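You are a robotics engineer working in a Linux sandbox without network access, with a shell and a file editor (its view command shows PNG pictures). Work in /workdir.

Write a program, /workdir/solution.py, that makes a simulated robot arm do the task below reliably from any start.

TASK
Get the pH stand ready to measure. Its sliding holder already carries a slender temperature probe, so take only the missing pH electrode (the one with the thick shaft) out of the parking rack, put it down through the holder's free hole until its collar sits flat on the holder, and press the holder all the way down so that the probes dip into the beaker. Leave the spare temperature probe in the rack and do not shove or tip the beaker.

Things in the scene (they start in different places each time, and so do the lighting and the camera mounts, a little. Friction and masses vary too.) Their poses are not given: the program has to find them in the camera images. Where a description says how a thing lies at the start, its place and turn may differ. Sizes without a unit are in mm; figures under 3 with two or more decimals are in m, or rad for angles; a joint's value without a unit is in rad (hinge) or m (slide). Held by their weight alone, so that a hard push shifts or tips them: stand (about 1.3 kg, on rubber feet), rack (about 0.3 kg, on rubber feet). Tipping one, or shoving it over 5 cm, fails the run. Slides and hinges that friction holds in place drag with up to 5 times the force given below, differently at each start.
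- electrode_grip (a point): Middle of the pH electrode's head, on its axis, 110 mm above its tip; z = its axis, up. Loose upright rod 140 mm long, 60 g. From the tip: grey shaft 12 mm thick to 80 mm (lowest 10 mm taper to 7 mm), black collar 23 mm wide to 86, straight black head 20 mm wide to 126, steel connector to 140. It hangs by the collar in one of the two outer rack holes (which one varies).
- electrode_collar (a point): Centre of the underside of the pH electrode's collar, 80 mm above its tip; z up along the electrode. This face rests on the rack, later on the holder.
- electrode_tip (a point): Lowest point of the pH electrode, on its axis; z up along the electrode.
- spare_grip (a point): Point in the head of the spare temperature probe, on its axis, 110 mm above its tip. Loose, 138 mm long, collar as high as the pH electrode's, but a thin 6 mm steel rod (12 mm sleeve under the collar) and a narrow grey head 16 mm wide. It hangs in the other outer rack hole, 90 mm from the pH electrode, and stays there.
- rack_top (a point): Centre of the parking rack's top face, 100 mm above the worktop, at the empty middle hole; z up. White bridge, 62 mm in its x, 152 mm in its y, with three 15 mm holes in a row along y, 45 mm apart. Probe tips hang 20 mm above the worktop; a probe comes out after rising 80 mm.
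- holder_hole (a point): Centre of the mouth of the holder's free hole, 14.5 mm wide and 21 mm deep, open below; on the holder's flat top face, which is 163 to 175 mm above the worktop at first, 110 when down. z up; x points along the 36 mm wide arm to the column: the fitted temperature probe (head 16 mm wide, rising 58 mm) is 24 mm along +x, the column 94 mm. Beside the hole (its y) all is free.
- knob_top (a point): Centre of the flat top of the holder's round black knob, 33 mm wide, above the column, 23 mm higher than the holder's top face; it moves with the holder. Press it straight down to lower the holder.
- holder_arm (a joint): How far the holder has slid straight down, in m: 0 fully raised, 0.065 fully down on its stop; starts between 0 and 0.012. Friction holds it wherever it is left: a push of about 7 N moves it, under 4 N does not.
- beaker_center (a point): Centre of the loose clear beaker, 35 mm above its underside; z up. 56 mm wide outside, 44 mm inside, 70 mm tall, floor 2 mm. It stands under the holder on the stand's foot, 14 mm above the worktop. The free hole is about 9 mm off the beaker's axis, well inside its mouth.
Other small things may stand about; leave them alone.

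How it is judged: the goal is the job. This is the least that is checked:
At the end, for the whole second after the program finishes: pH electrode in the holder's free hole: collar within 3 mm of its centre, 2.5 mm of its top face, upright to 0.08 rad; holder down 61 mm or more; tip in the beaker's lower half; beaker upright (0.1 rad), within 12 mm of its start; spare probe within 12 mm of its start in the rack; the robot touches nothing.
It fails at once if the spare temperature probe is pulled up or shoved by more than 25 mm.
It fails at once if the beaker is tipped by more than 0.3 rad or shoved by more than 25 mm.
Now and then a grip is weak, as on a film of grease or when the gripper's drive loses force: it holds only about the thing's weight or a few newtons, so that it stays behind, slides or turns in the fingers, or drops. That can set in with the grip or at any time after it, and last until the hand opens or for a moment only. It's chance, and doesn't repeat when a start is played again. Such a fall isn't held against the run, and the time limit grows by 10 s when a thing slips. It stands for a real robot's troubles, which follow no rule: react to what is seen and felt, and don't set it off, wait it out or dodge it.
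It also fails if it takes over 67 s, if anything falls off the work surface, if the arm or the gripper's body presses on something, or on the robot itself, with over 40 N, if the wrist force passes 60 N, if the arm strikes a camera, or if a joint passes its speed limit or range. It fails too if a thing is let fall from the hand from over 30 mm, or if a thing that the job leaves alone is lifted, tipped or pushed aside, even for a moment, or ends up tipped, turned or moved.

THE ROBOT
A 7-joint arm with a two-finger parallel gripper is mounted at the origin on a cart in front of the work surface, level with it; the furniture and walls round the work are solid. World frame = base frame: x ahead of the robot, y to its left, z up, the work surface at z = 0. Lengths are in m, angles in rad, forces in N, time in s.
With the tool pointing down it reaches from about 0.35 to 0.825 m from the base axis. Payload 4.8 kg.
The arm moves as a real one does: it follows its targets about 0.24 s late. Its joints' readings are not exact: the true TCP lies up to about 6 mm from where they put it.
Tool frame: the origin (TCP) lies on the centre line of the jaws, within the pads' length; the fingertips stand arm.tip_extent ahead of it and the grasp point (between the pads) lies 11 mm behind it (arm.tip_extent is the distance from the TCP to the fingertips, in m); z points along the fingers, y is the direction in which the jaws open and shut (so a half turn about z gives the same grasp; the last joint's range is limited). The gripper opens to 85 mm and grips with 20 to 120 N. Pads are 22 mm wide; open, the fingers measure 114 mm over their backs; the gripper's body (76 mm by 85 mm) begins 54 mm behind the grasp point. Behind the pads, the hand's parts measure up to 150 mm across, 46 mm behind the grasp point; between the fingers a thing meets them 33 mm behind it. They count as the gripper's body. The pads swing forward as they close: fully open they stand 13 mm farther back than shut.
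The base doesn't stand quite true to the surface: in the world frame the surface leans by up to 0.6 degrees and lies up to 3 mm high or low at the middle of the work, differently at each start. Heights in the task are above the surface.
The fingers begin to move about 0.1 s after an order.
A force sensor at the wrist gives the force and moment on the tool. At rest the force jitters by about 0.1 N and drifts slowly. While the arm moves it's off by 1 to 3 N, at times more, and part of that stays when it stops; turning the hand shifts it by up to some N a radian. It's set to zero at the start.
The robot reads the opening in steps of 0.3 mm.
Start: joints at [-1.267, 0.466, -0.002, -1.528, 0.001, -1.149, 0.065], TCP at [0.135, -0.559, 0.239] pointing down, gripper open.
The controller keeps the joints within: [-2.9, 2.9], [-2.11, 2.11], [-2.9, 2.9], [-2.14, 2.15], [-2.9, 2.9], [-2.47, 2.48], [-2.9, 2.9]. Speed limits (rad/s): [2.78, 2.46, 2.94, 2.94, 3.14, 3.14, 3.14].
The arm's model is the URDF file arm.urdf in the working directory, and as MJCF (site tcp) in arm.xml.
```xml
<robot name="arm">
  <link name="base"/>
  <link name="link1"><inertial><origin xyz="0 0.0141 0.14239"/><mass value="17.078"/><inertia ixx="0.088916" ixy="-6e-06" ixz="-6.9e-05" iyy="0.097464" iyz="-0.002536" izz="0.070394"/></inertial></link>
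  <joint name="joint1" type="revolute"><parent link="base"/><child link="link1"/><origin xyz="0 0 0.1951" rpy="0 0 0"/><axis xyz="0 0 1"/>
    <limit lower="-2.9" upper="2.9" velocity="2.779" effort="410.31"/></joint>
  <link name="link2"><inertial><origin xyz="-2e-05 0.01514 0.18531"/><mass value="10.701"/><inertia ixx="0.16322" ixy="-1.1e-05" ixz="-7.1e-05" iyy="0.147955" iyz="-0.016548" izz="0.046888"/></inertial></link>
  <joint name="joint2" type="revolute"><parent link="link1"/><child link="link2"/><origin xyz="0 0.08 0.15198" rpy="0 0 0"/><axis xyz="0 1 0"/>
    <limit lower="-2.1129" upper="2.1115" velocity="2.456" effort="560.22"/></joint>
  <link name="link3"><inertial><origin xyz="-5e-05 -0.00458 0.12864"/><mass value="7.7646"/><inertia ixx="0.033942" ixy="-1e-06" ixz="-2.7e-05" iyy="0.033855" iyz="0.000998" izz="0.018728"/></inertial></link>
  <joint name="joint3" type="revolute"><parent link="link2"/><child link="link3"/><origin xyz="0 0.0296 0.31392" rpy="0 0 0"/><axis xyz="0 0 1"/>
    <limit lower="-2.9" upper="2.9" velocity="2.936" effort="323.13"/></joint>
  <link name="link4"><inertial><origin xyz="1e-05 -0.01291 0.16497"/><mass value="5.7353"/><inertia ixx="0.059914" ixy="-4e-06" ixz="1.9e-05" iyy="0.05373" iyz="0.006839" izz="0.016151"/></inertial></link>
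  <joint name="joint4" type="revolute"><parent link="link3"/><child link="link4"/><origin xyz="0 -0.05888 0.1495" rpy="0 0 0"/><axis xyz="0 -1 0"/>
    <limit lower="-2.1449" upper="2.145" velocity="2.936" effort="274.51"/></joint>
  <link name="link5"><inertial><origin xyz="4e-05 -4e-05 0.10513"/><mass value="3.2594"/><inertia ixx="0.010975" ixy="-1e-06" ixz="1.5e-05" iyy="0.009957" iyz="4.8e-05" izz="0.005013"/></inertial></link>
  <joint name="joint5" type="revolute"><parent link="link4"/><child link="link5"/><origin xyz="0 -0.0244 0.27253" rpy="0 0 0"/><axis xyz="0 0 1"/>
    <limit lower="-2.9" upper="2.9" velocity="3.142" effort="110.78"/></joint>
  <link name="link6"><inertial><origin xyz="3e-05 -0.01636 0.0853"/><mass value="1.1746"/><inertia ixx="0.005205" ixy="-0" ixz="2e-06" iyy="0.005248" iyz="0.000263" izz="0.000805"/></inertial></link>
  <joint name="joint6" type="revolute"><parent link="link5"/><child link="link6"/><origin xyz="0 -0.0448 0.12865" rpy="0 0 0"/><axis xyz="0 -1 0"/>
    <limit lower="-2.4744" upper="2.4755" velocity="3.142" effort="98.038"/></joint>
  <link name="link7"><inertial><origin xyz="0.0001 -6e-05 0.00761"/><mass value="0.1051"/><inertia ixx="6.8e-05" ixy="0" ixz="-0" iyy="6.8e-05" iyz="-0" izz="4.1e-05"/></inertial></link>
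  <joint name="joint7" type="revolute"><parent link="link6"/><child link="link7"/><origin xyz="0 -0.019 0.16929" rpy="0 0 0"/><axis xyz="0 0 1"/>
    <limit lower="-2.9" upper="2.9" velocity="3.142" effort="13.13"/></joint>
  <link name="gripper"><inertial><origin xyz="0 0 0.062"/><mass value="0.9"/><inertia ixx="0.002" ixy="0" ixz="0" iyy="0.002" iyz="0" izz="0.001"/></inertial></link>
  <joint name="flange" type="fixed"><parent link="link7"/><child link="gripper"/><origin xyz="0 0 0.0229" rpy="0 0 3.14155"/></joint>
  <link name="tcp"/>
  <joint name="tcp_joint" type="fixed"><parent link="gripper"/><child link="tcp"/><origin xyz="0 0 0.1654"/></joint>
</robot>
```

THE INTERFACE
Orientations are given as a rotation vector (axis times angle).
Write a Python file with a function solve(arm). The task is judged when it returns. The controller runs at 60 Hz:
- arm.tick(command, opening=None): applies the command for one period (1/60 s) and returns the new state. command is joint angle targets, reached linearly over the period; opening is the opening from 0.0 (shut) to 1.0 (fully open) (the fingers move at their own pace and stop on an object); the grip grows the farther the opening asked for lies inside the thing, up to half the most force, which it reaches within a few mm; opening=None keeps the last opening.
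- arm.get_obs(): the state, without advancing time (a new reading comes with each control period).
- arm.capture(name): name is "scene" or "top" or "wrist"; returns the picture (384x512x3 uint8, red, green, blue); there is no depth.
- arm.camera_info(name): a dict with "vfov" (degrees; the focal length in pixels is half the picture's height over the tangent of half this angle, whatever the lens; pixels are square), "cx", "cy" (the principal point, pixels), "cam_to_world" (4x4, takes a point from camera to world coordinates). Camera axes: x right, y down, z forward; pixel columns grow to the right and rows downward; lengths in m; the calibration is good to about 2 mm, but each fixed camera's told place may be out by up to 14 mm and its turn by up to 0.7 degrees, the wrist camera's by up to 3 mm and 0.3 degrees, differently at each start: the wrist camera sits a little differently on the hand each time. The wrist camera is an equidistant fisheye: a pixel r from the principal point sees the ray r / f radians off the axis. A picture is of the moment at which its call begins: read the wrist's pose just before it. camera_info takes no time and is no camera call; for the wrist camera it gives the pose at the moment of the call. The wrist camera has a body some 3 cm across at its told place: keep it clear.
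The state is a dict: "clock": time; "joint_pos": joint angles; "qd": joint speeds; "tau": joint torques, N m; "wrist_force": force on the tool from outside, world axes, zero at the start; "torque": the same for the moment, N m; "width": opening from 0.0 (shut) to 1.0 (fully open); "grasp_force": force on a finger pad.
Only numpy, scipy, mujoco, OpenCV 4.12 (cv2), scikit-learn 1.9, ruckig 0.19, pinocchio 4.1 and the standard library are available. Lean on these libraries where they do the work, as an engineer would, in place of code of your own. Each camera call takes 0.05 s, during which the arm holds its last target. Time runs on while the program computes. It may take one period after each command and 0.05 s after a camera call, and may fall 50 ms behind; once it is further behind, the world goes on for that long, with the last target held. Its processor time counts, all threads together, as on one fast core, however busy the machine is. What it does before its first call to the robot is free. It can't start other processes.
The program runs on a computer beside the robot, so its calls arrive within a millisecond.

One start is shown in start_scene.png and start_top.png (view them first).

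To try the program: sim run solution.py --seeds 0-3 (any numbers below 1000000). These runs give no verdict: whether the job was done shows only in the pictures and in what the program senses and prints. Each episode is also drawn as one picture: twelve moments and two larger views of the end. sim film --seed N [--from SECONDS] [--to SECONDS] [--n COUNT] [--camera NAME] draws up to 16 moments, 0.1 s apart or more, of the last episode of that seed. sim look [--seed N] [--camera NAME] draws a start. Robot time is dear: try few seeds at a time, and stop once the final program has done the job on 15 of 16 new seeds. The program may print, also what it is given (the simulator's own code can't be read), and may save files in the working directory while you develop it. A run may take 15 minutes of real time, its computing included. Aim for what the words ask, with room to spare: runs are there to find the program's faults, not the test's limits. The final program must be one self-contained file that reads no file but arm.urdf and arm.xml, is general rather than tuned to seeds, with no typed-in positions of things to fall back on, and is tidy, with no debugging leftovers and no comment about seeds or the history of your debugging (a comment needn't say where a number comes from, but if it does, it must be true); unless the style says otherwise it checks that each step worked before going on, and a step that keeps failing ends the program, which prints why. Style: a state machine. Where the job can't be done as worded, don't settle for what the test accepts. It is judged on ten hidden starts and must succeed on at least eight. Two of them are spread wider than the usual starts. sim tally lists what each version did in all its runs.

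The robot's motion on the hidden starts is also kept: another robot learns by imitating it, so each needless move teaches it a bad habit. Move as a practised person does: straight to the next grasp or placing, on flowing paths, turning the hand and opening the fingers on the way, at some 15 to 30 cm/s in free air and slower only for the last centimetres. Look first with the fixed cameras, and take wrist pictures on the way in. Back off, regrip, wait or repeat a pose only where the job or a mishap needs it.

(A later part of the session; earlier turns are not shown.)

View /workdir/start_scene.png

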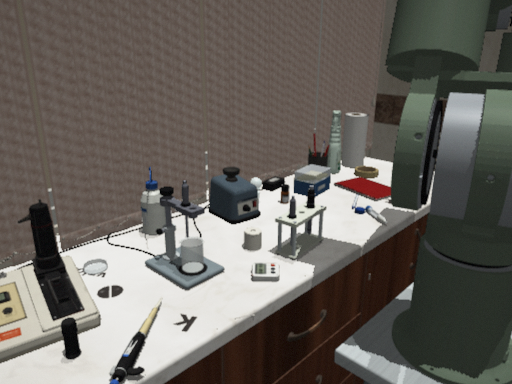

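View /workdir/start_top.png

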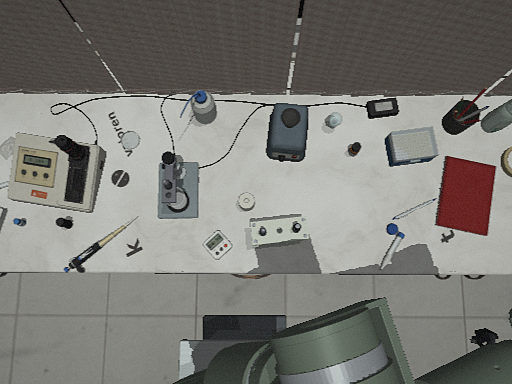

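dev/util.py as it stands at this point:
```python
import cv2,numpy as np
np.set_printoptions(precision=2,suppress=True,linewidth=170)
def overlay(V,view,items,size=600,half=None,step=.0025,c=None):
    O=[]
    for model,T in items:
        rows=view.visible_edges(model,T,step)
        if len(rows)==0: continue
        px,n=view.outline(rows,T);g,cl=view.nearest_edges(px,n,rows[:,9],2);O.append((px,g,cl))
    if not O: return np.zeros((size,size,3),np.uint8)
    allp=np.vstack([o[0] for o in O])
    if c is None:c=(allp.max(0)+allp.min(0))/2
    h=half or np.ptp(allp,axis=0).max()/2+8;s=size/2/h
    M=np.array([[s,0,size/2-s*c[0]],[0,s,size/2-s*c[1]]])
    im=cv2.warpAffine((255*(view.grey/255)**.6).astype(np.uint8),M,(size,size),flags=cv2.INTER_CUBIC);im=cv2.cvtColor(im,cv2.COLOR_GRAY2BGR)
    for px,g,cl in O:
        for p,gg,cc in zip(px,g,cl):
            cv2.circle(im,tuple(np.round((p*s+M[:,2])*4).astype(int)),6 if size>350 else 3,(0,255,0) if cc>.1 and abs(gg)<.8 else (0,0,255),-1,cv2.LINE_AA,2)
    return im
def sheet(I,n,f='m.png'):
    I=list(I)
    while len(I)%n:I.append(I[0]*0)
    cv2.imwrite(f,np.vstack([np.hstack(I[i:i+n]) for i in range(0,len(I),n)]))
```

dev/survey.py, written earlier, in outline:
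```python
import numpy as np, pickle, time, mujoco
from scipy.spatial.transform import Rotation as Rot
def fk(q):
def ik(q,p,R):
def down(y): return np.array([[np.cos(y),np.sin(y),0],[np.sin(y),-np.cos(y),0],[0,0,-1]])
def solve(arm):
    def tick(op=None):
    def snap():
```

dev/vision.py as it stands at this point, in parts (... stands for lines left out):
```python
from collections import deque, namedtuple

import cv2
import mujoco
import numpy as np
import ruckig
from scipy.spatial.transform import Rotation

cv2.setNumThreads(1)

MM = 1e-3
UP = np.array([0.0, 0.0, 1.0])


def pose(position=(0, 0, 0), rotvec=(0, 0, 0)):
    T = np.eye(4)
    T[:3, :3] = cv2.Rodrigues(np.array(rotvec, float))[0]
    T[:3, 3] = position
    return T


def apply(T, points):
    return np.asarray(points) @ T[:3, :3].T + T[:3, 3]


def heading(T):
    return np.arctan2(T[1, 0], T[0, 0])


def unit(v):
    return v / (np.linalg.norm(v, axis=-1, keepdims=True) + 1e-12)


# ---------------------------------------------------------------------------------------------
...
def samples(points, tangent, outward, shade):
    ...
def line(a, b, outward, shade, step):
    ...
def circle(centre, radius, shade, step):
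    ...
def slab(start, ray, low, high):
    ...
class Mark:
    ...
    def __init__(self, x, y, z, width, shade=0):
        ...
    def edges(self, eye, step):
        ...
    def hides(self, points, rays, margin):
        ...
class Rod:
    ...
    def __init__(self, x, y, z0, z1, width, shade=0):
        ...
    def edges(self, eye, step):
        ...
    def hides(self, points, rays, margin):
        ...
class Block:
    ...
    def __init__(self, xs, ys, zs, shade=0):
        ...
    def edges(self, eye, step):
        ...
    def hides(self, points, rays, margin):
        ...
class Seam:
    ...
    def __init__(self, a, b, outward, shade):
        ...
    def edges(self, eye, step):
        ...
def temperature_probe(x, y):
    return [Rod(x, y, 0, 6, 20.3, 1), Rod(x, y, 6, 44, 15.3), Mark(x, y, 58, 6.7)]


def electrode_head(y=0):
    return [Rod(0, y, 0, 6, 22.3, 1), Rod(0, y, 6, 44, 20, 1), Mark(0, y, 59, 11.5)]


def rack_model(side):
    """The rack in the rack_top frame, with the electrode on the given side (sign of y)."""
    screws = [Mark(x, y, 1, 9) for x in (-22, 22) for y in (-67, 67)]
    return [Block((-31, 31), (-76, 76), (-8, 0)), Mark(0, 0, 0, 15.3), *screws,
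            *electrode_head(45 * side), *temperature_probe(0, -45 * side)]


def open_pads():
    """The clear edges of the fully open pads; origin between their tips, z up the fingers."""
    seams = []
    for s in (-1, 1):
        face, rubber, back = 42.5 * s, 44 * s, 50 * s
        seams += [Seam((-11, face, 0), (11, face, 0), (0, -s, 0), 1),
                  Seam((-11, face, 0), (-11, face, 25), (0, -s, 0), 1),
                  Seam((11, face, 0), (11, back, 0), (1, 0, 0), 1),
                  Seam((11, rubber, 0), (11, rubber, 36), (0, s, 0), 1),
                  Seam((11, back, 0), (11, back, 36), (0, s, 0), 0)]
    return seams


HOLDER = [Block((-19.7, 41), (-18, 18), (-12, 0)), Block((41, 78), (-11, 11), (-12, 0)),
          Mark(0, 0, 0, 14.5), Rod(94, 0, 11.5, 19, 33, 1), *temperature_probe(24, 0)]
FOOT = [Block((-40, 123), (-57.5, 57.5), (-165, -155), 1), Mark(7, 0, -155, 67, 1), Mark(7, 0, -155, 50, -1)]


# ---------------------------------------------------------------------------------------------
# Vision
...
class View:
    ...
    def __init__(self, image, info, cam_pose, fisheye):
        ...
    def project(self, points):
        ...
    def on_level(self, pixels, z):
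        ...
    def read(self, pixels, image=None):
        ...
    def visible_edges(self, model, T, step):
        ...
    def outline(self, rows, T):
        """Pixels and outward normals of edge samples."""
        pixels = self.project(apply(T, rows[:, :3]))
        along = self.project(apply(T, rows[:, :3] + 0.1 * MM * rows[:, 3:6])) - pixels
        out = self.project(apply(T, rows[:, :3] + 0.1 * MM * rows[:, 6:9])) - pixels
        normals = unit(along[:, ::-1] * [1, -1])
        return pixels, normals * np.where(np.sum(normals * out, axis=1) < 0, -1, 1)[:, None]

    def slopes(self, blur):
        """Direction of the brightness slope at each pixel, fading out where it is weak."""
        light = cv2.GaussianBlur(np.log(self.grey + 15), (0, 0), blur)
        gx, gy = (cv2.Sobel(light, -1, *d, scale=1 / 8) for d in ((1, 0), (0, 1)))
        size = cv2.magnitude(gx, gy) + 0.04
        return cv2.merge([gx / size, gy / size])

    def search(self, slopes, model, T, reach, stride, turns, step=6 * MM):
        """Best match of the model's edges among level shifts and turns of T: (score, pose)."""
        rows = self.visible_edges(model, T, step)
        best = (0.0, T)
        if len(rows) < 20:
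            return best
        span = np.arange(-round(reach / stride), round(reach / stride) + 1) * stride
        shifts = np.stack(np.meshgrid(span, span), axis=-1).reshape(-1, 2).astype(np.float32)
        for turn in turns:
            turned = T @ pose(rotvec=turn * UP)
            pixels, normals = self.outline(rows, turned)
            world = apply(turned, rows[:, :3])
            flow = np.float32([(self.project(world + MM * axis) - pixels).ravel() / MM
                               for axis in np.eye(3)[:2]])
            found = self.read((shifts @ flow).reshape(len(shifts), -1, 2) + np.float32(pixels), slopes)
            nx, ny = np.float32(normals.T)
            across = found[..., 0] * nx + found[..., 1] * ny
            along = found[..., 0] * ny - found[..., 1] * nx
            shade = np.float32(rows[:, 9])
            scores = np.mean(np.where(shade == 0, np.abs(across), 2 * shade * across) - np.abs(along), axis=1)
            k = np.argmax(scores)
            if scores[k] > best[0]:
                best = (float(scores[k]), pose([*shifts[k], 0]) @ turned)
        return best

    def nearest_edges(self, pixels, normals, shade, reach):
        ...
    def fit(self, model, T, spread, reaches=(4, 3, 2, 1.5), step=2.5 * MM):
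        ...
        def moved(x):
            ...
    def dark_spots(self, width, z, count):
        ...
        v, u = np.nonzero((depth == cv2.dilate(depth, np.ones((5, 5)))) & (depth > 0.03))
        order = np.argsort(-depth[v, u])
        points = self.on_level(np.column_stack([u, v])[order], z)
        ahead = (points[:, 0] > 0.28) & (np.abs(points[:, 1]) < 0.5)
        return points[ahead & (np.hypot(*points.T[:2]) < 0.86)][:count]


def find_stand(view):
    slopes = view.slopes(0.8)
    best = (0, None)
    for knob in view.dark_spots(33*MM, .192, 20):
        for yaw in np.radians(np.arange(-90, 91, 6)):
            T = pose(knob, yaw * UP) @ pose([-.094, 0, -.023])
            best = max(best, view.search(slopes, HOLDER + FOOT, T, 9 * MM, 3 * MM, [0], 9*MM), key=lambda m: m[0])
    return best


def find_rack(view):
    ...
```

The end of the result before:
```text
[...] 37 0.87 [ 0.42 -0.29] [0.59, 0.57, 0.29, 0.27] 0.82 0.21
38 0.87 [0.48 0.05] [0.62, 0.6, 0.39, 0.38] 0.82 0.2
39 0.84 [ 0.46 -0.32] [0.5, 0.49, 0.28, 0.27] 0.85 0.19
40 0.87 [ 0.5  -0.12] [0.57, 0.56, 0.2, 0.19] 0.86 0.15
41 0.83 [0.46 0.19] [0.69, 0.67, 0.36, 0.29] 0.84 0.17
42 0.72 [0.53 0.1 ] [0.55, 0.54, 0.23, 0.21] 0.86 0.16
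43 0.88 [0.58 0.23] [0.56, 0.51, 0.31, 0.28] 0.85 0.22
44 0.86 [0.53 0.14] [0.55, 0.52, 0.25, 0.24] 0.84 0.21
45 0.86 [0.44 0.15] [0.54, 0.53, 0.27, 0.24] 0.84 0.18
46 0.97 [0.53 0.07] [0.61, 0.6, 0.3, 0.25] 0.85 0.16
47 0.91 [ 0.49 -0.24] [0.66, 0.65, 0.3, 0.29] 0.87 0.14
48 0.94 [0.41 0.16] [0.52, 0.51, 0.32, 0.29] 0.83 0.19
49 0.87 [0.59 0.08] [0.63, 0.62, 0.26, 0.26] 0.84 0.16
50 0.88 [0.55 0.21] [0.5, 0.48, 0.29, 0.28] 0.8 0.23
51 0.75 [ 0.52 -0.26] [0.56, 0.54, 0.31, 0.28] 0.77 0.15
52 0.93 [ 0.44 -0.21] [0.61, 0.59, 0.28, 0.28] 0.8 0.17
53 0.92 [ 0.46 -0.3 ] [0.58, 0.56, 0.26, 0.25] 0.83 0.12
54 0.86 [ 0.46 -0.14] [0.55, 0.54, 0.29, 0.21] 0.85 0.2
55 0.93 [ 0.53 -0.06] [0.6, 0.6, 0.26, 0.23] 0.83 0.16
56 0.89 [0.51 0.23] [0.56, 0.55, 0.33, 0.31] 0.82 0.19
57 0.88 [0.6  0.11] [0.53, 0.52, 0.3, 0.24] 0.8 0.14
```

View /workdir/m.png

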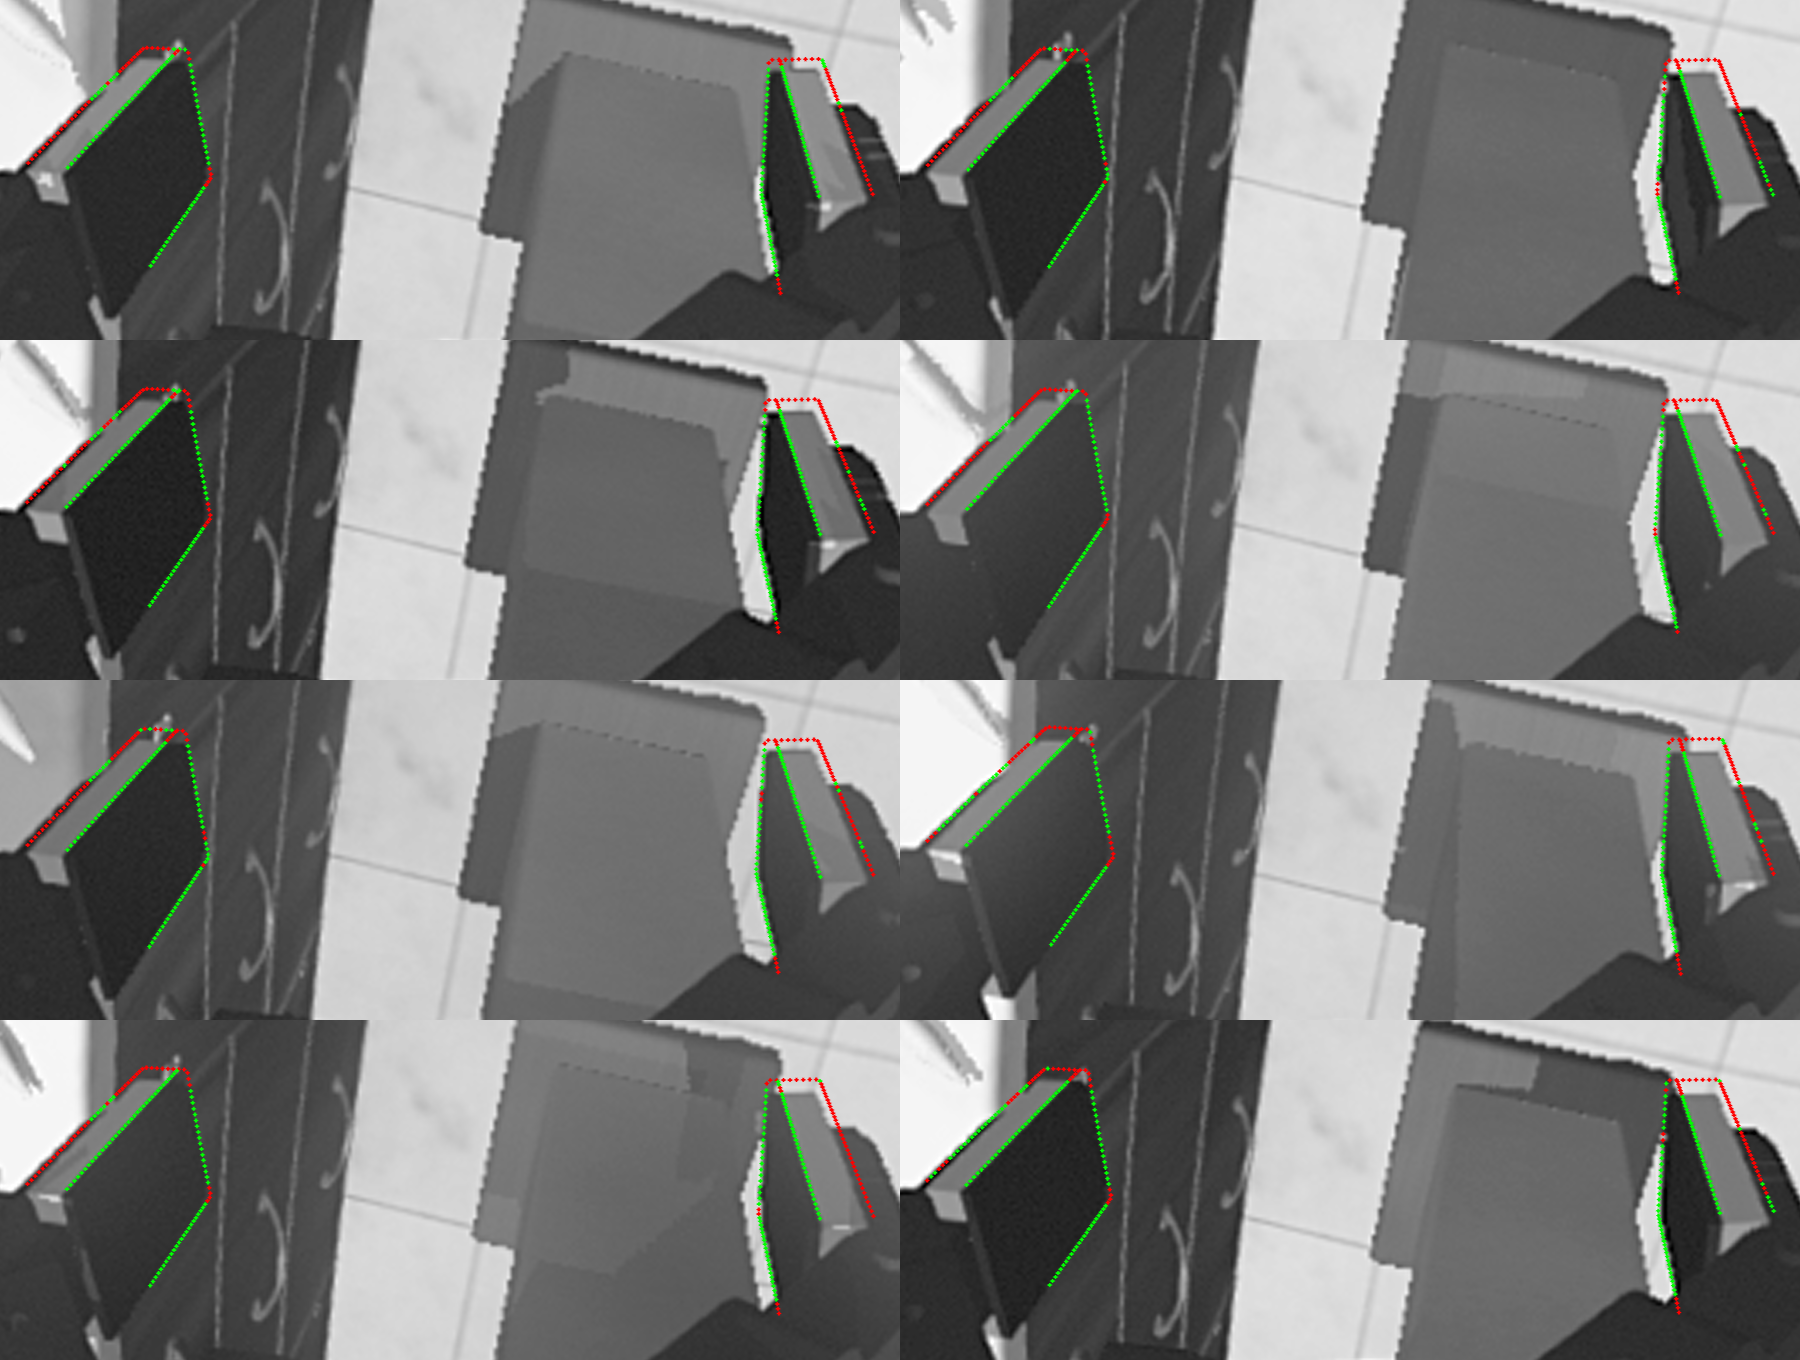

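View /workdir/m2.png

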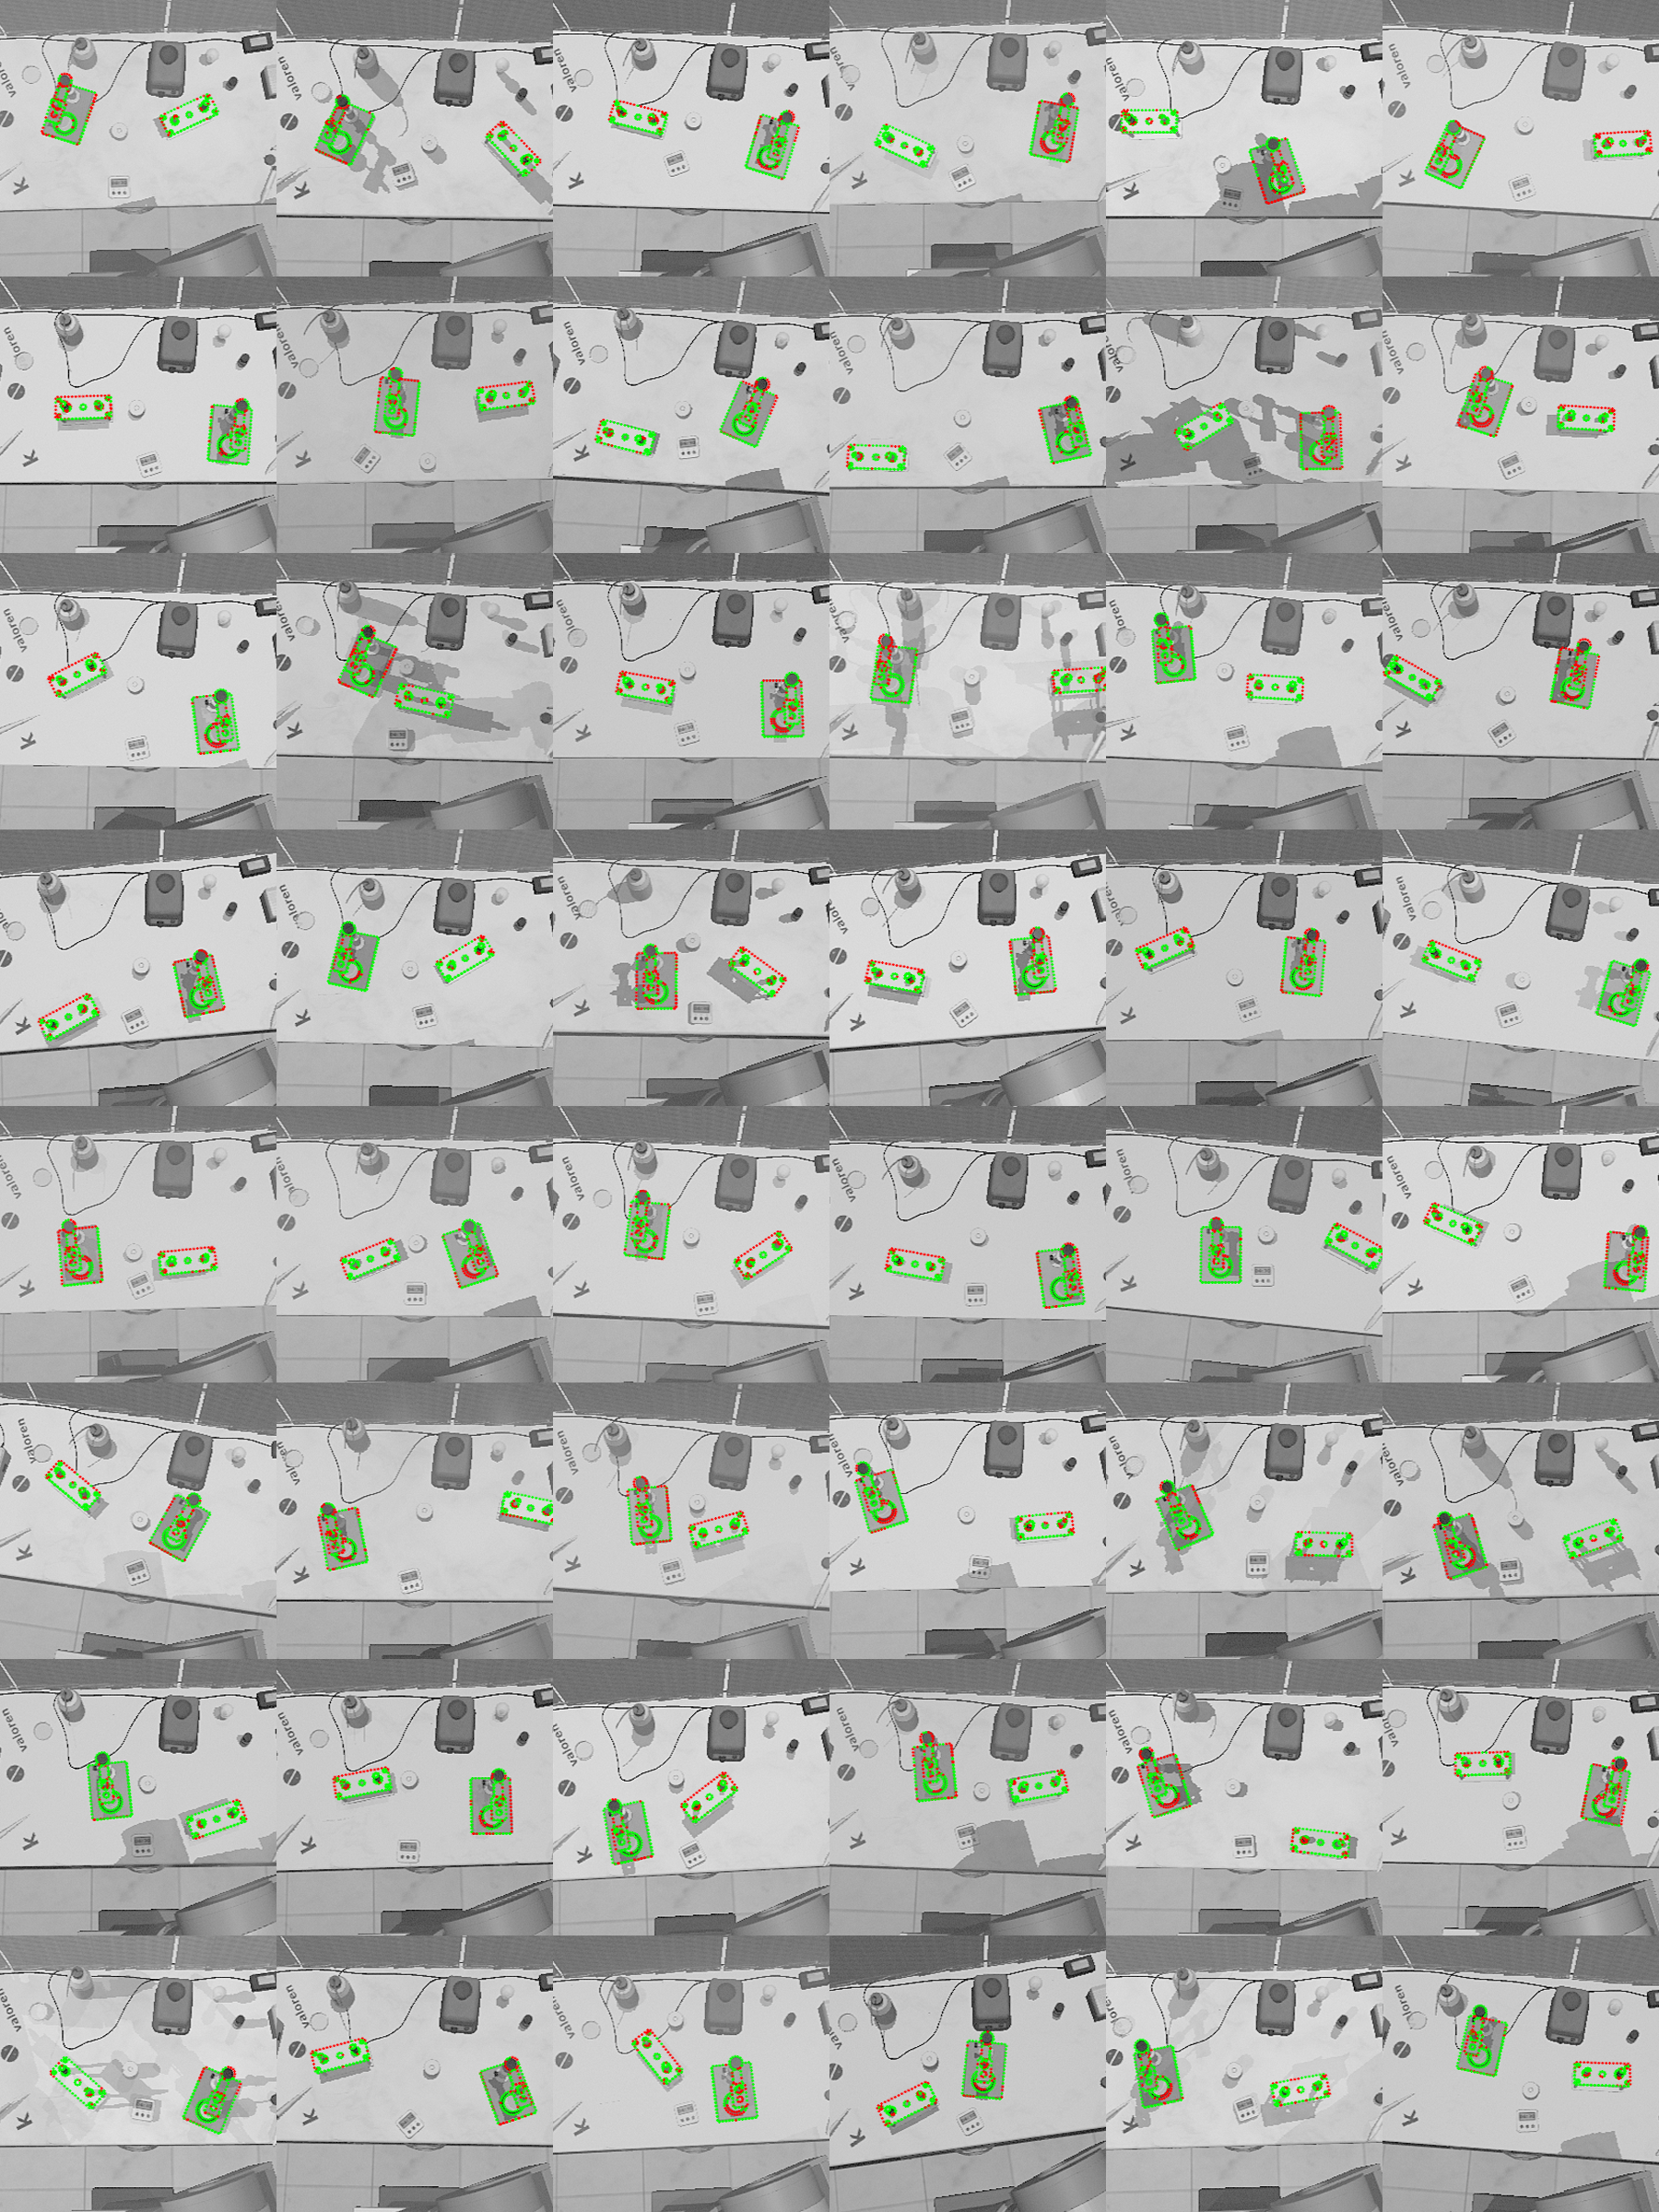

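```bash
cd /workdir; cat > dev/i.py <<'E'
import pickle,glob,sys,time
import vision as V
from vision import *
from util import *
from survey import fk
d=pickle.load(open('data/s_188591134.pkl','rb'));c=d['wrist'][0]
p,R=fk(d['obs']['joint_pos']);X=np.eye(4);X[:3,:3]=R;X[:3,3]=p;X=X@pose([0,0,-.005],[np.pi,0,0])
def pads(D):
    S=[];h=D['h']
    for s in(-1,1):
        face,rub,back=D['f']*s,D['r']*s,D['b']*s;l=D['l']*s
        S+=[Seam((-h,face,0),(h,face,0),(0,-s,0),1),Seam((-h,face,0),(-h,face+l*20/36,20),(0,-s,0),1),Seam((h,face,0),(h,back,0),(1,0,0),1),Seam((h,face,0),(h,back,0),(1,0,0),1),Seam((h,rub,0),(D['h2'],rub+l,36),(0,s,0),1),Seam((h,back,0),(D['h2'],back+l,36),(0,s,0),0)]
    return S
VS=[View(cv2.imread(f'wr/{s}.png')[...,::-1].copy(),c,c['cam_to_world'],True) for s in range(10,40)]
for D in(dict(h=10.3,h2=10.3,f=42.5,r=43.8,b=49,l=0),dict(h=11,h2=11,f=42.5,r=43.8,b=49,l=0)):
  T0=[v.search(v.slopes(1),pads(D),X@pose([0,0,.002]),.008,.0005,[0],.002)[1] for v in VS]
  def score(D,pr=0):
    t=0;A=[];I=[]
    for v,T in zip(VS,T0):
        T,sh=v.fit(pads(D),T,[.003,.003,.003,0,0,0],step=.001);A.append([*(np.linalg.inv(X)@T)[:3,3]*1e3,sh])
        rows=v.visible_edges(pads(D),T,.001);px,n=v.outline(rows,T);g,cl=v.nearest_edges(px,n,rows[:,9],3);t+=np.mean(cl/(1+(g/.7)**2))
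        if pr:I.append(overlay(V,v,[(pads(D),T)],900,step=.001)[280:620])
    if pr:print(np.mean(A,0),np.std(A,0),np.min(A,0),np.max(A,0));sheet(I[:4],2)
    return t/30
  b=score(D)
  for st in(.6,.4,.4,.2,.2,.1):
    for k in ['h','h2','r','b','l']:
        for sg in(1,-1):
            E=dict(D);E[k]+=sg*st;s=score(E)
            if s>b:b,D=s,E;break
  print(b,D);score(D,1)
E
python dev/i.py
```

```text
0.7803261888852545 {'h': 10.9, 'h2': 11.0, 'f': 42.5, 'r': 44.0, 'b': 49, 'l': 0}
[-0.83  0.48  0.68  0.84] [1.41 1.15 1.23 0.02] [-2.83 -1.64 -1.39  0.79] [2.32 3.02 2.69 0.88]
0.7794306981140909 {'h': 10.9, 'h2': 11, 'f': 42.5, 'r': 44.0, 'b': 49, 'l': 0}
[-0.83  0.48  0.85  0.84] [1.41 1.15 1.22 0.02] [-2.83 -1.64 -1.46  0.76] [2.32 3.02 2.72 0.88]
```

```bash
cd /workdir; python - <<'E'
s=open('dev/vision.py').read()
s=s.replace("42.5 * s, 44 * s, 50 * s","42.5 * s, 44 * s, 49 * s").replace("Seam((-11, face, 0), (11, face, 0)","Seam((-9, face, 0), (9, face, 0)").replace("Seam((-11, face, 0), (-11, face, 25)","Seam((-11, face, 2), (-11, face, 20)").replace("                  Seam((11, face, 0), (11, back, 0), (1, 0, 0), 1),\n","").replace("(11, rubber, 0)","(11, rubber, 4)").replace("(11, back, 0)","(11, back, 4)")
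s=s[:s.index('def find_stand')]
s=s.replace('HOLDER = [','''def hand_model(gap):
    """Rough bulk of the hand, in the frame of open_pads, for telling what it hides."""
    parts = [Block((-20, 20), (-75, 75), (54, 70))]
    for s in (-1, 1):
        face = s * gap / MM / 2
        parts += [Block((-11, 11), (face + s, face + 7 * s), (0, 54)),
                  Block((-13, 13), (face + 6 * s, face + 14 * s), (15, 54)),
                  Block((-14, 14), (face + 6 * s, 75 * s), (34, 54))]
    return parts


ELECTRODE = [*electrode_head(), Rod(0, 0, -70, 0, 12), Rod(0, 0, -80, -79, 7)]
HOLDER = [''')
head='''"""Move the pH electrode from its rack into the stand's holder, then press the holder down.

Things are found by matching edge models: roughly in the top camera, then finely in wrist pictures
taken on the way in. The job is a state machine; each state checks its result and names the next.
"""
'''
s=head+s+'''def best_match(matches):
    return max(matches, key=lambda match: match[0], default=(0.0, None))


def find_stand(view):
    """Try each dark spot of the top view as the knob. Returns (score, holder_hole frame)."""
    slopes = view.slopes(0.9)
    rough = []
    for knob in view.dark_spots(33 * MM, HOLDER_UP + KNOB[2], 24):
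        for yaw in np.radians([-72, -24, 24, 72]):
            poses = [pose(knob, (yaw + turn) * UP) @ pose(-KNOB) for turn in np.radians(range(-24, 25, 3))]
            rough.append(view.compare(slopes, HOLDER + FOOT, poses[8], poses, 9 * MM))
    rough.sort(key=lambda match: -match[0])
    return best_match(view.search(slopes, HOLDER + FOOT, T, 10 * MM, 2 * MM, np.radians(range(-6, 7, 2)))
                      for _, T in rough[:6])


def find_rack(view):
    """Try pairs of dark spots of the top view as the probes. Returns (score, rack frame)."""
    slopes = view.slopes(0.7)
    rough = []
    for a, b in combinations(view.dark_spots(22 * MM, RACK_TOP + 15 * MM, 60), 2):
        if abs(np.linalg.norm(a - b) - 2 * RACK_SLOT[1]) < 12 * MM:
            T = pose([*(a + b)[:2] / 2, RACK_TOP], np.arctan2(b[0] - a[0], a[1] - b[1]) * UP)
            rough.append(view.search(slopes, RACK, T, 6 * MM, 2 * MM, [-0.05, 0, 0.05]))
    score, T = best_match(rough)
    if T is None:
        return score, T
    return best_match(view.search(slopes, RACK, way, 3 * MM, 0.75 * MM, [-0.025, 0, 0.025], 3 * MM)
                      for way in (T, T @ HALF_TURN))


def electrode_evidence(view, rack):
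    """Positive if the wide head hangs on the rack frame's +y side, negative if on the other."""
    def found(model, slot):
        return view.fit(model, rack @ pose(slot), [MM, MM, 0, 0, 0, 0], (2, 1.5))[1]

    wide, narrow = electrode_head(), temperature_probe(0, 0)
    return sum(s * (found(wide, s * RACK_SLOT) - found(narrow, s * RACK_SLOT)) for s in (1, -1))


# ---------------------------------------------------------------------------------------------
# Motion. A hand place is (x, y, z, yaw, pitch) of the TCP; with no pitch the tool points down.
# ---------------------------------------------------------------------------------------------

def tool_pose(place):
    return pose(place[:3], place[3] * UP) @ pose(rotvec=[0, place[4], 0]) @ FLIP


class Robot:
    """The arm, following a smoothed route that may be changed at any moment."""

    SMOOTHING = np.convolve(np.ones(16) / 16, np.ones(8) / 8)
    STICTION = np.array([3, 3, 0, 4, 0, 3, 0]) * 1e-3  # rad by which a joint sticks when it starts

    def __init__(self, arm):
        self.model = mujoco.MjModel.from_xml_path("arm.xml")
        self.data = mujoco.MjData(self.model)
        self.arm = arm
        self.take(arm.get_obs())
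        self.joints = np.array(self.state["joint_pos"])
        self.direction, self.past_direction = np.zeros(7), np.zeros(7)
        self.opening = MAX_GAP
        self.mount = np.linalg.inv(self.tool) @ arm.camera_info("wrist")["cam_to_world"]
        self.lead = np.array([*self.tcp, heading(self.tool), 0])
        self.trail = deque([self.lead] * len(self.SMOOTHING), len(self.SMOOTHING))
        self.route = []

    def forward(self, joints):
        self.data.qpos[:] = joints
        mujoco.mj_kinematics(self.model, self.data)
        T = np.eye(4)
        T[:3, :3], T[:3, 3] = self.data.site("tcp").xmat.reshape(3, 3), self.data.site("tcp").xpos
        return T

    def inverse(self, goal):
        joints, J = self.joints.copy(), np.zeros((6, 7))
        mobility = np.array([1, 1, 0.02, 1, 1, 1, 1])  # the elbow stays up
        for _ in range(3):
            T = self.forward(joints)
            mujoco.mj_comPos(self.model, self.data)
            mujoco.mj_jacSite(self.model, self.data, J[:3], J[3:], self.model.site("tcp").id)
            error = np.r_[goal[:3, 3] - T[:3, 3], Rotation.from_matrix(goal[:3, :3] @ T[:3, :3].T).as_rotvec()]
            joints += mobility * (J.T @ np.linalg.solve(J * mobility @ J.T + 1e-6 * np.eye(6), error))
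        return np.clip(joints, self.model.jnt_range[:, 0] + 0.02, self.model.jnt_range[:, 1] - 0.02)

    def take(self, state):
        self.state = state
        self.tool = self.forward(state["joint_pos"])
        self.tcp = self.tool[:3, 3]
        self.force = np.array(state["wrist_force"])
        self.gap = state["width"] * MAX_GAP

    def go(self, *legs):
        """Replace the route by these (place, speed) legs."""
        self.route = list(legs)

    def halt(self, rise=0.0):
        """Stop at the height the hand has really reached, dropping the motion still under way."""
        self.route = []
        self.lead = self.SMOOTHING @ np.array(self.trail)
        self.lead[2] = self.tcp[2] + rise
        self.trail.extend([self.lead] * len(self.trail))

    def advance(self):
        time = PERIOD
        while self.route and time > 0:
            place, speed = self.route[0]
            way = place - self.lead
            needed = max(np.linalg.norm(way[:3]) / speed, np.linalg.norm(way[3:]) / TURN_RATE)
            if needed <= time:
                self.route.pop(0)
            self.lead = self.lead + way * time / max(needed, time)
            time -= needed
        self.trail.append(self.lead)

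    def step(self, periods=1):
        for _ in range(periods):
            self.advance()
        joints = self.inverse(tool_pose(self.SMOOTHING @ np.array(self.trail)))
        # A fading nudge carries each joint through its friction when it reverses.
        self.direction = np.clip(self.direction + (joints - self.joints) / 1e-3, -1, 1)
        self.past_direction += (self.direction - self.past_direction) * PERIOD / 0.35
        self.joints = joints
        nudge = self.STICTION * (self.direction - self.past_direction)
        self.take(self.arm.tick(joints + nudge, self.opening / MAX_GAP))

    def run(self, until, timeout=8.0):
        """Follow the route until the condition holds; False if it never did."""
        for _ in range(round(timeout / PERIOD)):
            if until():
                return True
            self.step()
        return False

    def near(self, place, distance):
        return np.linalg.norm(self.tcp - place[:3]) < distance

    def arrived(self, distance=1.5 * MM):
        return not self.route and self.near(self.lead, distance)

    def fingertips(self):
        """Frame between the fingertips, z up the fingers; the pads swing back as they open."""
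        return self.tool @ pose((self.arm.tip_extent - 13 * MM * (self.gap / MAX_GAP) ** 2.5) * UP) @ FLIP

    def fixed_view(self, name):
        info = self.arm.camera_info(name)
        return View(self.arm.capture(name), info, np.array(info["cam_to_world"]), False)

    def wrist_view(self):
        """A wrist picture; the route makes up around it for the three periods that it takes."""
        self.step(2)
        camera, hand = self.tool @ self.mount, (hand_model(self.gap), self.fingertips())
        info = self.arm.camera_info("wrist")
        view = View(self.arm.capture("wrist"), info, camera, True)
        view.screens.append(hand)
        return view

    def calibrate_wrist_camera(self):
        """Correct the camera's told mount so that it sees the open pads where they are."""
        view = self.wrist_view()
        _, tips = view.screens.pop()
        _, seen = view.search(view.slopes(1.0), open_pads(), tips, 7 * MM, 0.5 * MM, [0], 2 * MM)
        seen, share = view.fit(open_pads(), seen, [3 * MM] * 3 + [0] * 3, step=MM)
        if share < 0.6 or np.linalg.norm(seen[:3, 3] - tips[:3, 3]) > 7 * MM:
            return False
        self.mount = np.linalg.inv(self.tool) @ tips @ np.linalg.inv(seen) @ view.pose
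        return True


'''
s=s.replace('from collections import deque, namedtuple','from collections import Counter, deque\nfrom itertools import combinations')
s=s.replace('''UP = np.array([0.0, 0.0, 1.0])
''','''UP = np.array([0.0, 0.0, 1.0])
FLIP = np.diag([1.0, -1.0, -1.0, 1.0])
HALF_TURN = np.diag([-1.0, -1.0, 1.0, 1.0])
PERIOD = 1 / 60

RACK_TOP = 100 * MM
RACK_SLOT = np.array([0, 45, 0]) * MM  # the electrode's hole, in the rack frame
HOLDER_UP, HOLDER_DOWN = 169 * MM, 110 * MM
TRAVEL = (53 * MM, 65 * MM)  # least and most way down to the holder's stop
KNOB = np.array([94, 0, 23]) * MM  # in the holder_hole frame
SHAFT = 80 * MM  # from the collar down to the tip
GRIP_HEIGHT = 22 * MM  # TCP above the collar's underside

MAX_GAP, CLEAR_GAP, GRIP_GAP = 85 * MM, 46 * MM, 4 * MM
FAST, BRISK, CAREFUL, SLOW, CREEP = 0.27, 0.16, 0.07, 0.025, 0.008  # m/s
TURN_RATE = 1.0  # rad/s
''')
a=s.index('def rack_model');b=s.index('def open_pads')
s=s[:a]+s[b:]
s=s.replace('HOLDER = [','''RACK = [Block((-31, 31), (-76, 76), (-8, 0)), Mark(0, 0, 0, 15.3), *electrode_head(45),
        *temperature_probe(0, -45), *(Mark(x, y, 1, 9) for x in (-22, 22) for y in (-67, 67))]
HOLDER = [''')
old=s[s.index("            found = self.read((shifts"):s.index("            k = np.argmax(scores)")]
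s=s.replace(old,'''            shifted = (shifts @ flow).reshape(len(shifts), -1, 2) + np.float32(pixels)
            scores = self.agreement(slopes, shifted, np.float32(normals), np.float32(rows[:, 9]))
''')
s=s.replace('''    def search(self''','''    def agreement(self, slopes, pixels, normals, shade):
        found = self.read(pixels, slopes)
        across = found[..., 0] * normals[..., 0] + found[..., 1] * normals[..., 1]
        along = found[..., 0] * normals[..., 1] - found[..., 1] * normals[..., 0]
        return np.mean(np.where(shade == 0, np.abs(across), 2 * shade * across) - np.abs(along), axis=1)

    def compare(self, slopes, model, T, poses, step):
        """Best match of the model's edges among given poses, all near T: (score, pose)."""
        rows = self.visible_edges(model, T, step)
        if len(rows) < 20:
            return 0.0, T
        scores = self.agreement(slopes, *self.outline(rows, np.array(poses)), rows[:, 9])
        return float(scores.max()), poses[np.argmax(scores)]

    def search(self''')
s=s.replace("    return np.asarray(points) @ T[:3, :3].T + T[:3, 3]","""    \"\"\"Transform points by a pose, or by each of a stack of poses.\"\"\"
    return points @ T[..., :3, :3].swapaxes(-1, -2) + (T[:3, 3] if T.ndim == 2 else T[:, None, :3, 3])""")
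s=s.replace("unit(along[:, ::-1] * [1, -1])","unit(along[..., ::-1] * [1, -1])").replace("np.where(np.sum(normals * out, axis=1) < 0, -1, 1)[:, None]","np.where(np.sum(normals * out, axis=-1, keepdims=True) < 0, -1, 1)")
s=s.replace('''    def step(self, periods=1):
        for _ in range(periods):
            self.advance()
''','''    def step(self):
        for _ in range(1 + self.owed):
            self.advance()
        self.owed = 0
''').replace("        self.step(2)\n","        self.owed += 1\n        self.step()\n        self.owed = 2\n").replace("""        self.route = []

    def forward""","""        self.route = []
        self.owed = 0  # periods of the route to make up at the next step

    def forward""")
open('dev/base.py','w').write(s)
E
cat > dev/job.py <<'E'
# ---------------------------------------------------------------------------------------------
# The job
# ---------------------------------------------------------------------------------------------
class Job:
    def __init__(self, arm):
        self.robot = Robot(arm)

    def track(self, view, model, T, reach):
        _, T = view.search(view.slopes(1.2), model, T, reach, 2 * MM, [-0.06, 0, 0.06] if reach > 15 * MM else [0])
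        return view.fit(model, T, [10 * MM] * 3 + [0, 0, 0.1])

    def run(self):
        r = self.robot
        top = r.fixed_view("top")
        s1, stand = find_stand(top); s2, rack = find_rack(top)
        print(s1, s2, r.calibrate_wrist_camera(), r.state['clock'])
        yaw = heading(stand)
        at = lambda p, dz=0: np.r_[p + dz * UP, yaw, 0]
        el = apply(rack, RACK_SLOT)
        above = at(el, .12)
        probe = apply(stand, np.array([.024, 0, 0]))
        way = above - r.lead
        via = r.lead + way * np.clip((probe - r.tcp)[:2] @ way[:2] / (way[:2] @ way[:2]), 0, 1)
        via[2] = .285
        r.go(*([(via, FAST)] if np.linalg.norm((via[:3] - probe)[:2]) < .12 else []), (above, FAST))
        r.run(lambda: not r.route)
        v = r.wrist_view(); T, sh = self.track(v, RACK, rack, .04); ev = electrode_evidence(v, T)
        stand[:2, 3] += (T - rack)[:2, 3]
        print('rack', T[:3, 3], sh, ev, (T - rack)[:3, 3]); rack = T if ev > 0 else T @ HALF_TURN
        el = apply(rack, RACK_SLOT)
        r.go((at(el, .10), BRISK), (at(el, .075), CAREFUL)); r.run(lambda: not r.route)
        v = r.wrist_view(); rack, sh = self.track(v, RACK, rack, .008); ev = electrode_evidence(v, rack)
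        E, sh2 = v.fit(electrode_head(), rack @ pose(RACK_SLOT), [MM, MM, 0, 0, 0, 0])
        print('rack', rack[:3, 3], sh, ev, sh2, E[:3, 3] - apply(rack, RACK_SLOT)); el = E[:3, 3]
        r.opening = CLEAR_GAP
        r.go((at(el, .06), CAREFUL), (at(el, GRIP_HEIGHT), CAREFUL)); r.run(lambda: r.arrived(.003))
        r.opening = GRIP_GAP
        r.run(lambda: r.state['grasp_force'] > 20, 1)
        print('grip', r.gap, r.state['grasp_force'], r.force, r.tcp - el)
        held = pose([0, 0, r.tcp[2] - el[2]]) @ FLIP
        side = np.sign(apply(np.linalg.inv(stand), el)[1])
        H = GRIP_HEIGHT + SHAFT
        r.go((at(el, GRIP_HEIGHT + .01), CAREFUL), (at(el, H + .06), BRISK), (at(el, H + .09), FAST), (at(apply(stand, np.array([-.015, side * .06, 0])), H + .035), FAST), (at(stand[:3, 3], H + .025), BRISK))
        def look(reach):
            nonlocal stand, held
            v = r.wrist_view()
            E, sh = v.fit(ELECTRODE, r.tool @ held, [MM, .5 * MM, MM, .005, .02, 0]); held = np.linalg.inv(r.tool) @ E
            print('held', sh, held[:3, 3], apply(held, -SHAFT * UP))
            if reach:
                v.screens.append((ELECTRODE, E))
                stand, sh = self.track(v, HOLDER, stand, reach); print('stand', stand[:3, 3], heading(stand), sh)
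        r.run(lambda: r.tcp[2] > el[2] + .07); look(0)
        r.run(lambda: not r.route); look(.024)
        yaw = heading(stand)
        def tip_at(dz):
            p = at(stand[:3, 3], dz); p[:3] -= tool_pose(p)[:3, :3] @ apply(held, -SHAFT * UP); return p
        r.go((tip_at(.02), CAREFUL), (tip_at(.008), SLOW)); r.run(lambda: not r.route); look(.006)
        r.go((tip_at(.004), SLOW), (tip_at(-.012), SLOW), (tip_at(-.075), CAREFUL), (tip_at(-.086), .012))
        r.run(lambda: r.tcp[2] < tip_at(.006)[2]); f0 = r.force
        print('seat', r.run(lambda: r.force[2] - f0[2] > 4 or r.arrived()), r.tcp - tip_at(-.08)[:3], r.force - f0); r.halt()
        if r.tcp[2] > tip_at(-.07)[2]: return
        r.opening = CLEAR_GAP; r.run(lambda: r.gap > .026, 1)
        knob = apply(stand, KNOB)
        r.go((at(stand[:3, 3], .095), BRISK), (at(knob, .065), BRISK), (at(knob, .016), BRISK), (at(knob, .004), SLOW), (at(knob, .008 - .049), .05), (at(knob, .008 - .072), CREEP))
        r.run(lambda: r.tcp[2] > stand[2, 3] + .075); r.wrist_view(); r.opening = 0
        r.run(lambda: r.tcp[2] < knob[2] + .02); f0 = r.force
        r.run(lambda: r.tcp[2] < knob[2] - .035 or r.force[2] > 45); f1 = r.force
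        r.run(lambda: r.force[2] > min(f1[2] + 8, 45) or r.arrived()); r.halt(.001)
        print('press', f1 - f0, knob[2] + .008 - r.tcp[2], stand[2, 3] - rack[2, 3] - .01)
        r.go((at(knob, .03), BRISK)); r.run(r.arrived); r.wrist_view(); r.fixed_view('scene')


def solve(arm):
    Job(arm).run()
E
cat > dev/wrap.py <<'E'

_solve=solve
class _P:
    def __init__(s,a):s.a=a;s.log=[];s.pics=[];s.tip_extent=a.tip_extent;s.o=None;s.fits=[]
    def get_obs(s):s.o=s.a.get_obs();return s.o
    def camera_info(s,n):return s.a.camera_info(n)
    def tick(s,q,o=None):s.o=s.a.tick(q,o);s.log.append((np.array(q),o,s.o,_R[0].joints));return s.o
    def capture(s,n):
        c=s.a.camera_info(n);im=s.a.capture(n);s.pics.append((n,s.o,c,im));return im
_R=[]
def solve(arm):
    import pickle,zlib
    np.set_printoptions(precision=4,suppress=True,linewidth=150)
    p=_P(arm);f0=View.fit;i0=Robot.__init__
    def init(s,a):_R.append(s);i0(s,a)
    def fit(v,model,T,*a,**k):
        r=f0(v,model,T,*a,**k)
        name=next((n for n in('RACK','HOLDER','ELECTRODE','HEAD','LOADED_HOLDER','FOOT') if globals().get(n) is model),None)
        if name:p.fits.append((len(p.pics)-1,name,v.pose,[s[1] for s in v.screens],r))
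        return r
    View.fit=fit;Robot.__init__=init
    try:_solve(p)
    finally:
        f='data/r_%04x.pkl'%(zlib.crc32(np.round(p.pics[0][2]['cam_to_world'],5).tobytes()+np.round(p.pics[1][2]['cam_to_world'],2).tobytes())&0xffff);print(f)
        pickle.dump((p.log,p.pics,p.fits),open(f,'wb'))
E
cat dev/base.py dev/job.py dev/wrap.py > dev/try.py; sim run dev/try.py --seeds 0-1
```

```text
seed 0: ran (16.16 s, 0.36 s of it while the program computed)
  peaks (forces smoothed over 0.04 s; joint_speed as a share of its limit): {'wrist_N': 30.97, 'joint_speed': 0.21}
  printed:
    0.8935314416885376 0.64787358045578 True 0.425
    rack [ 0.4143 -0.2257  0.0986] 0.6666666666666666 0.8374230309714181 [-0.0116  0.0035 -0.0014]
    rack [ 0.4147 -0.2274  0.0984] 0.718 0.7644317239090758 0.5918367346938775 [-0.0001  0.      0.    ]
    grip 0.018504918032786886 59.58824336528778 [-2.1246  0.1228 13.2827] [ 0.     -0.0001  0.0222]
    held 0.6142857142857143 [ 0.0002 -0.0005  0.0221] [ 0.0004 -0.0005  0.1021]
    held 0.8888888888888888 [ 0.     -0.0007  0.0221] [-0.0009 -0.0008  0.1021]
    stand [0.5296 0.0841 0.162 ] -0.3754667212987256 0.8389057750759878
    held 0.8135593220338984 [ 0.0001 -0.0007  0.0221] [-0.0003 -0.0009  0.1021]
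    stand [0.5301 0.0833 0.1622] -0.3773088877266846 0.8392282958199357
    seat True [0.0002 0.0007 0.0012] [-1.8359  0.0749 10.1083]
    press [-3.9504  1.9204  9.7301] 0.05159661163316012 0.053763671983965776
    data/r_1bdd.pkl
seed 1: ran (18.98 s, 0.37 s of it while the program computed)
  peaks (forces smoothed over 0.04 s; joint_speed as a share of its limit): {'wrist_N': 34.76, 'joint_speed': 0.23}
  printed:
    0.9955673813819885 0.6693235635757446 True 0.4333
    rack [0.5545 0.1408 0.0952] 0.773784355179704 0.7993451805423837 [ 0.0038 -0.0178 -0.0048]
    rack [0.5556 0.1397 0.096 ] 0.7826961770623743 0.8035819713442292 0.6842105263157895 [0.0002 0.0001 0.    ]
    grip 0.018504918032786886 59.42578375339508 [-0.9393  0.0519 11.6649] [ 0.0001 -0.0002  0.0222]
    held 0.6388888888888888 [-0.     -0.0002  0.0221] [-0.0001 -0.0003  0.1021]
    held 0.8028169014084507 [-0.0001 -0.0003  0.0222] [-0.0009 -0.0004  0.1022]
    stand [ 0.4049 -0.2067  0.1709] 0.36222271710984344 0.7303030303030303
    held 0.6911764705882353 [-0.0001 -0.0004  0.0222] [-0.0003 -0.0004  0.1022]
    stand [ 0.4044 -0.2063  0.1712] 0.36488866884090315 0.7363344051446945
    seat True [ 0.0002 -0.      0.0012] [-1.172   0.0073 10.0123]
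    press [-6.5724  0.5459  9.054 ] 0.06312172259737331 0.06514061491811948
    data/r_6d3f.pkl
seed 0 drawn, picture: /workdir/pics/film_8_0.png
seed 1 drawn, picture: /workdir/pics/film_8_1.png
2 run
```

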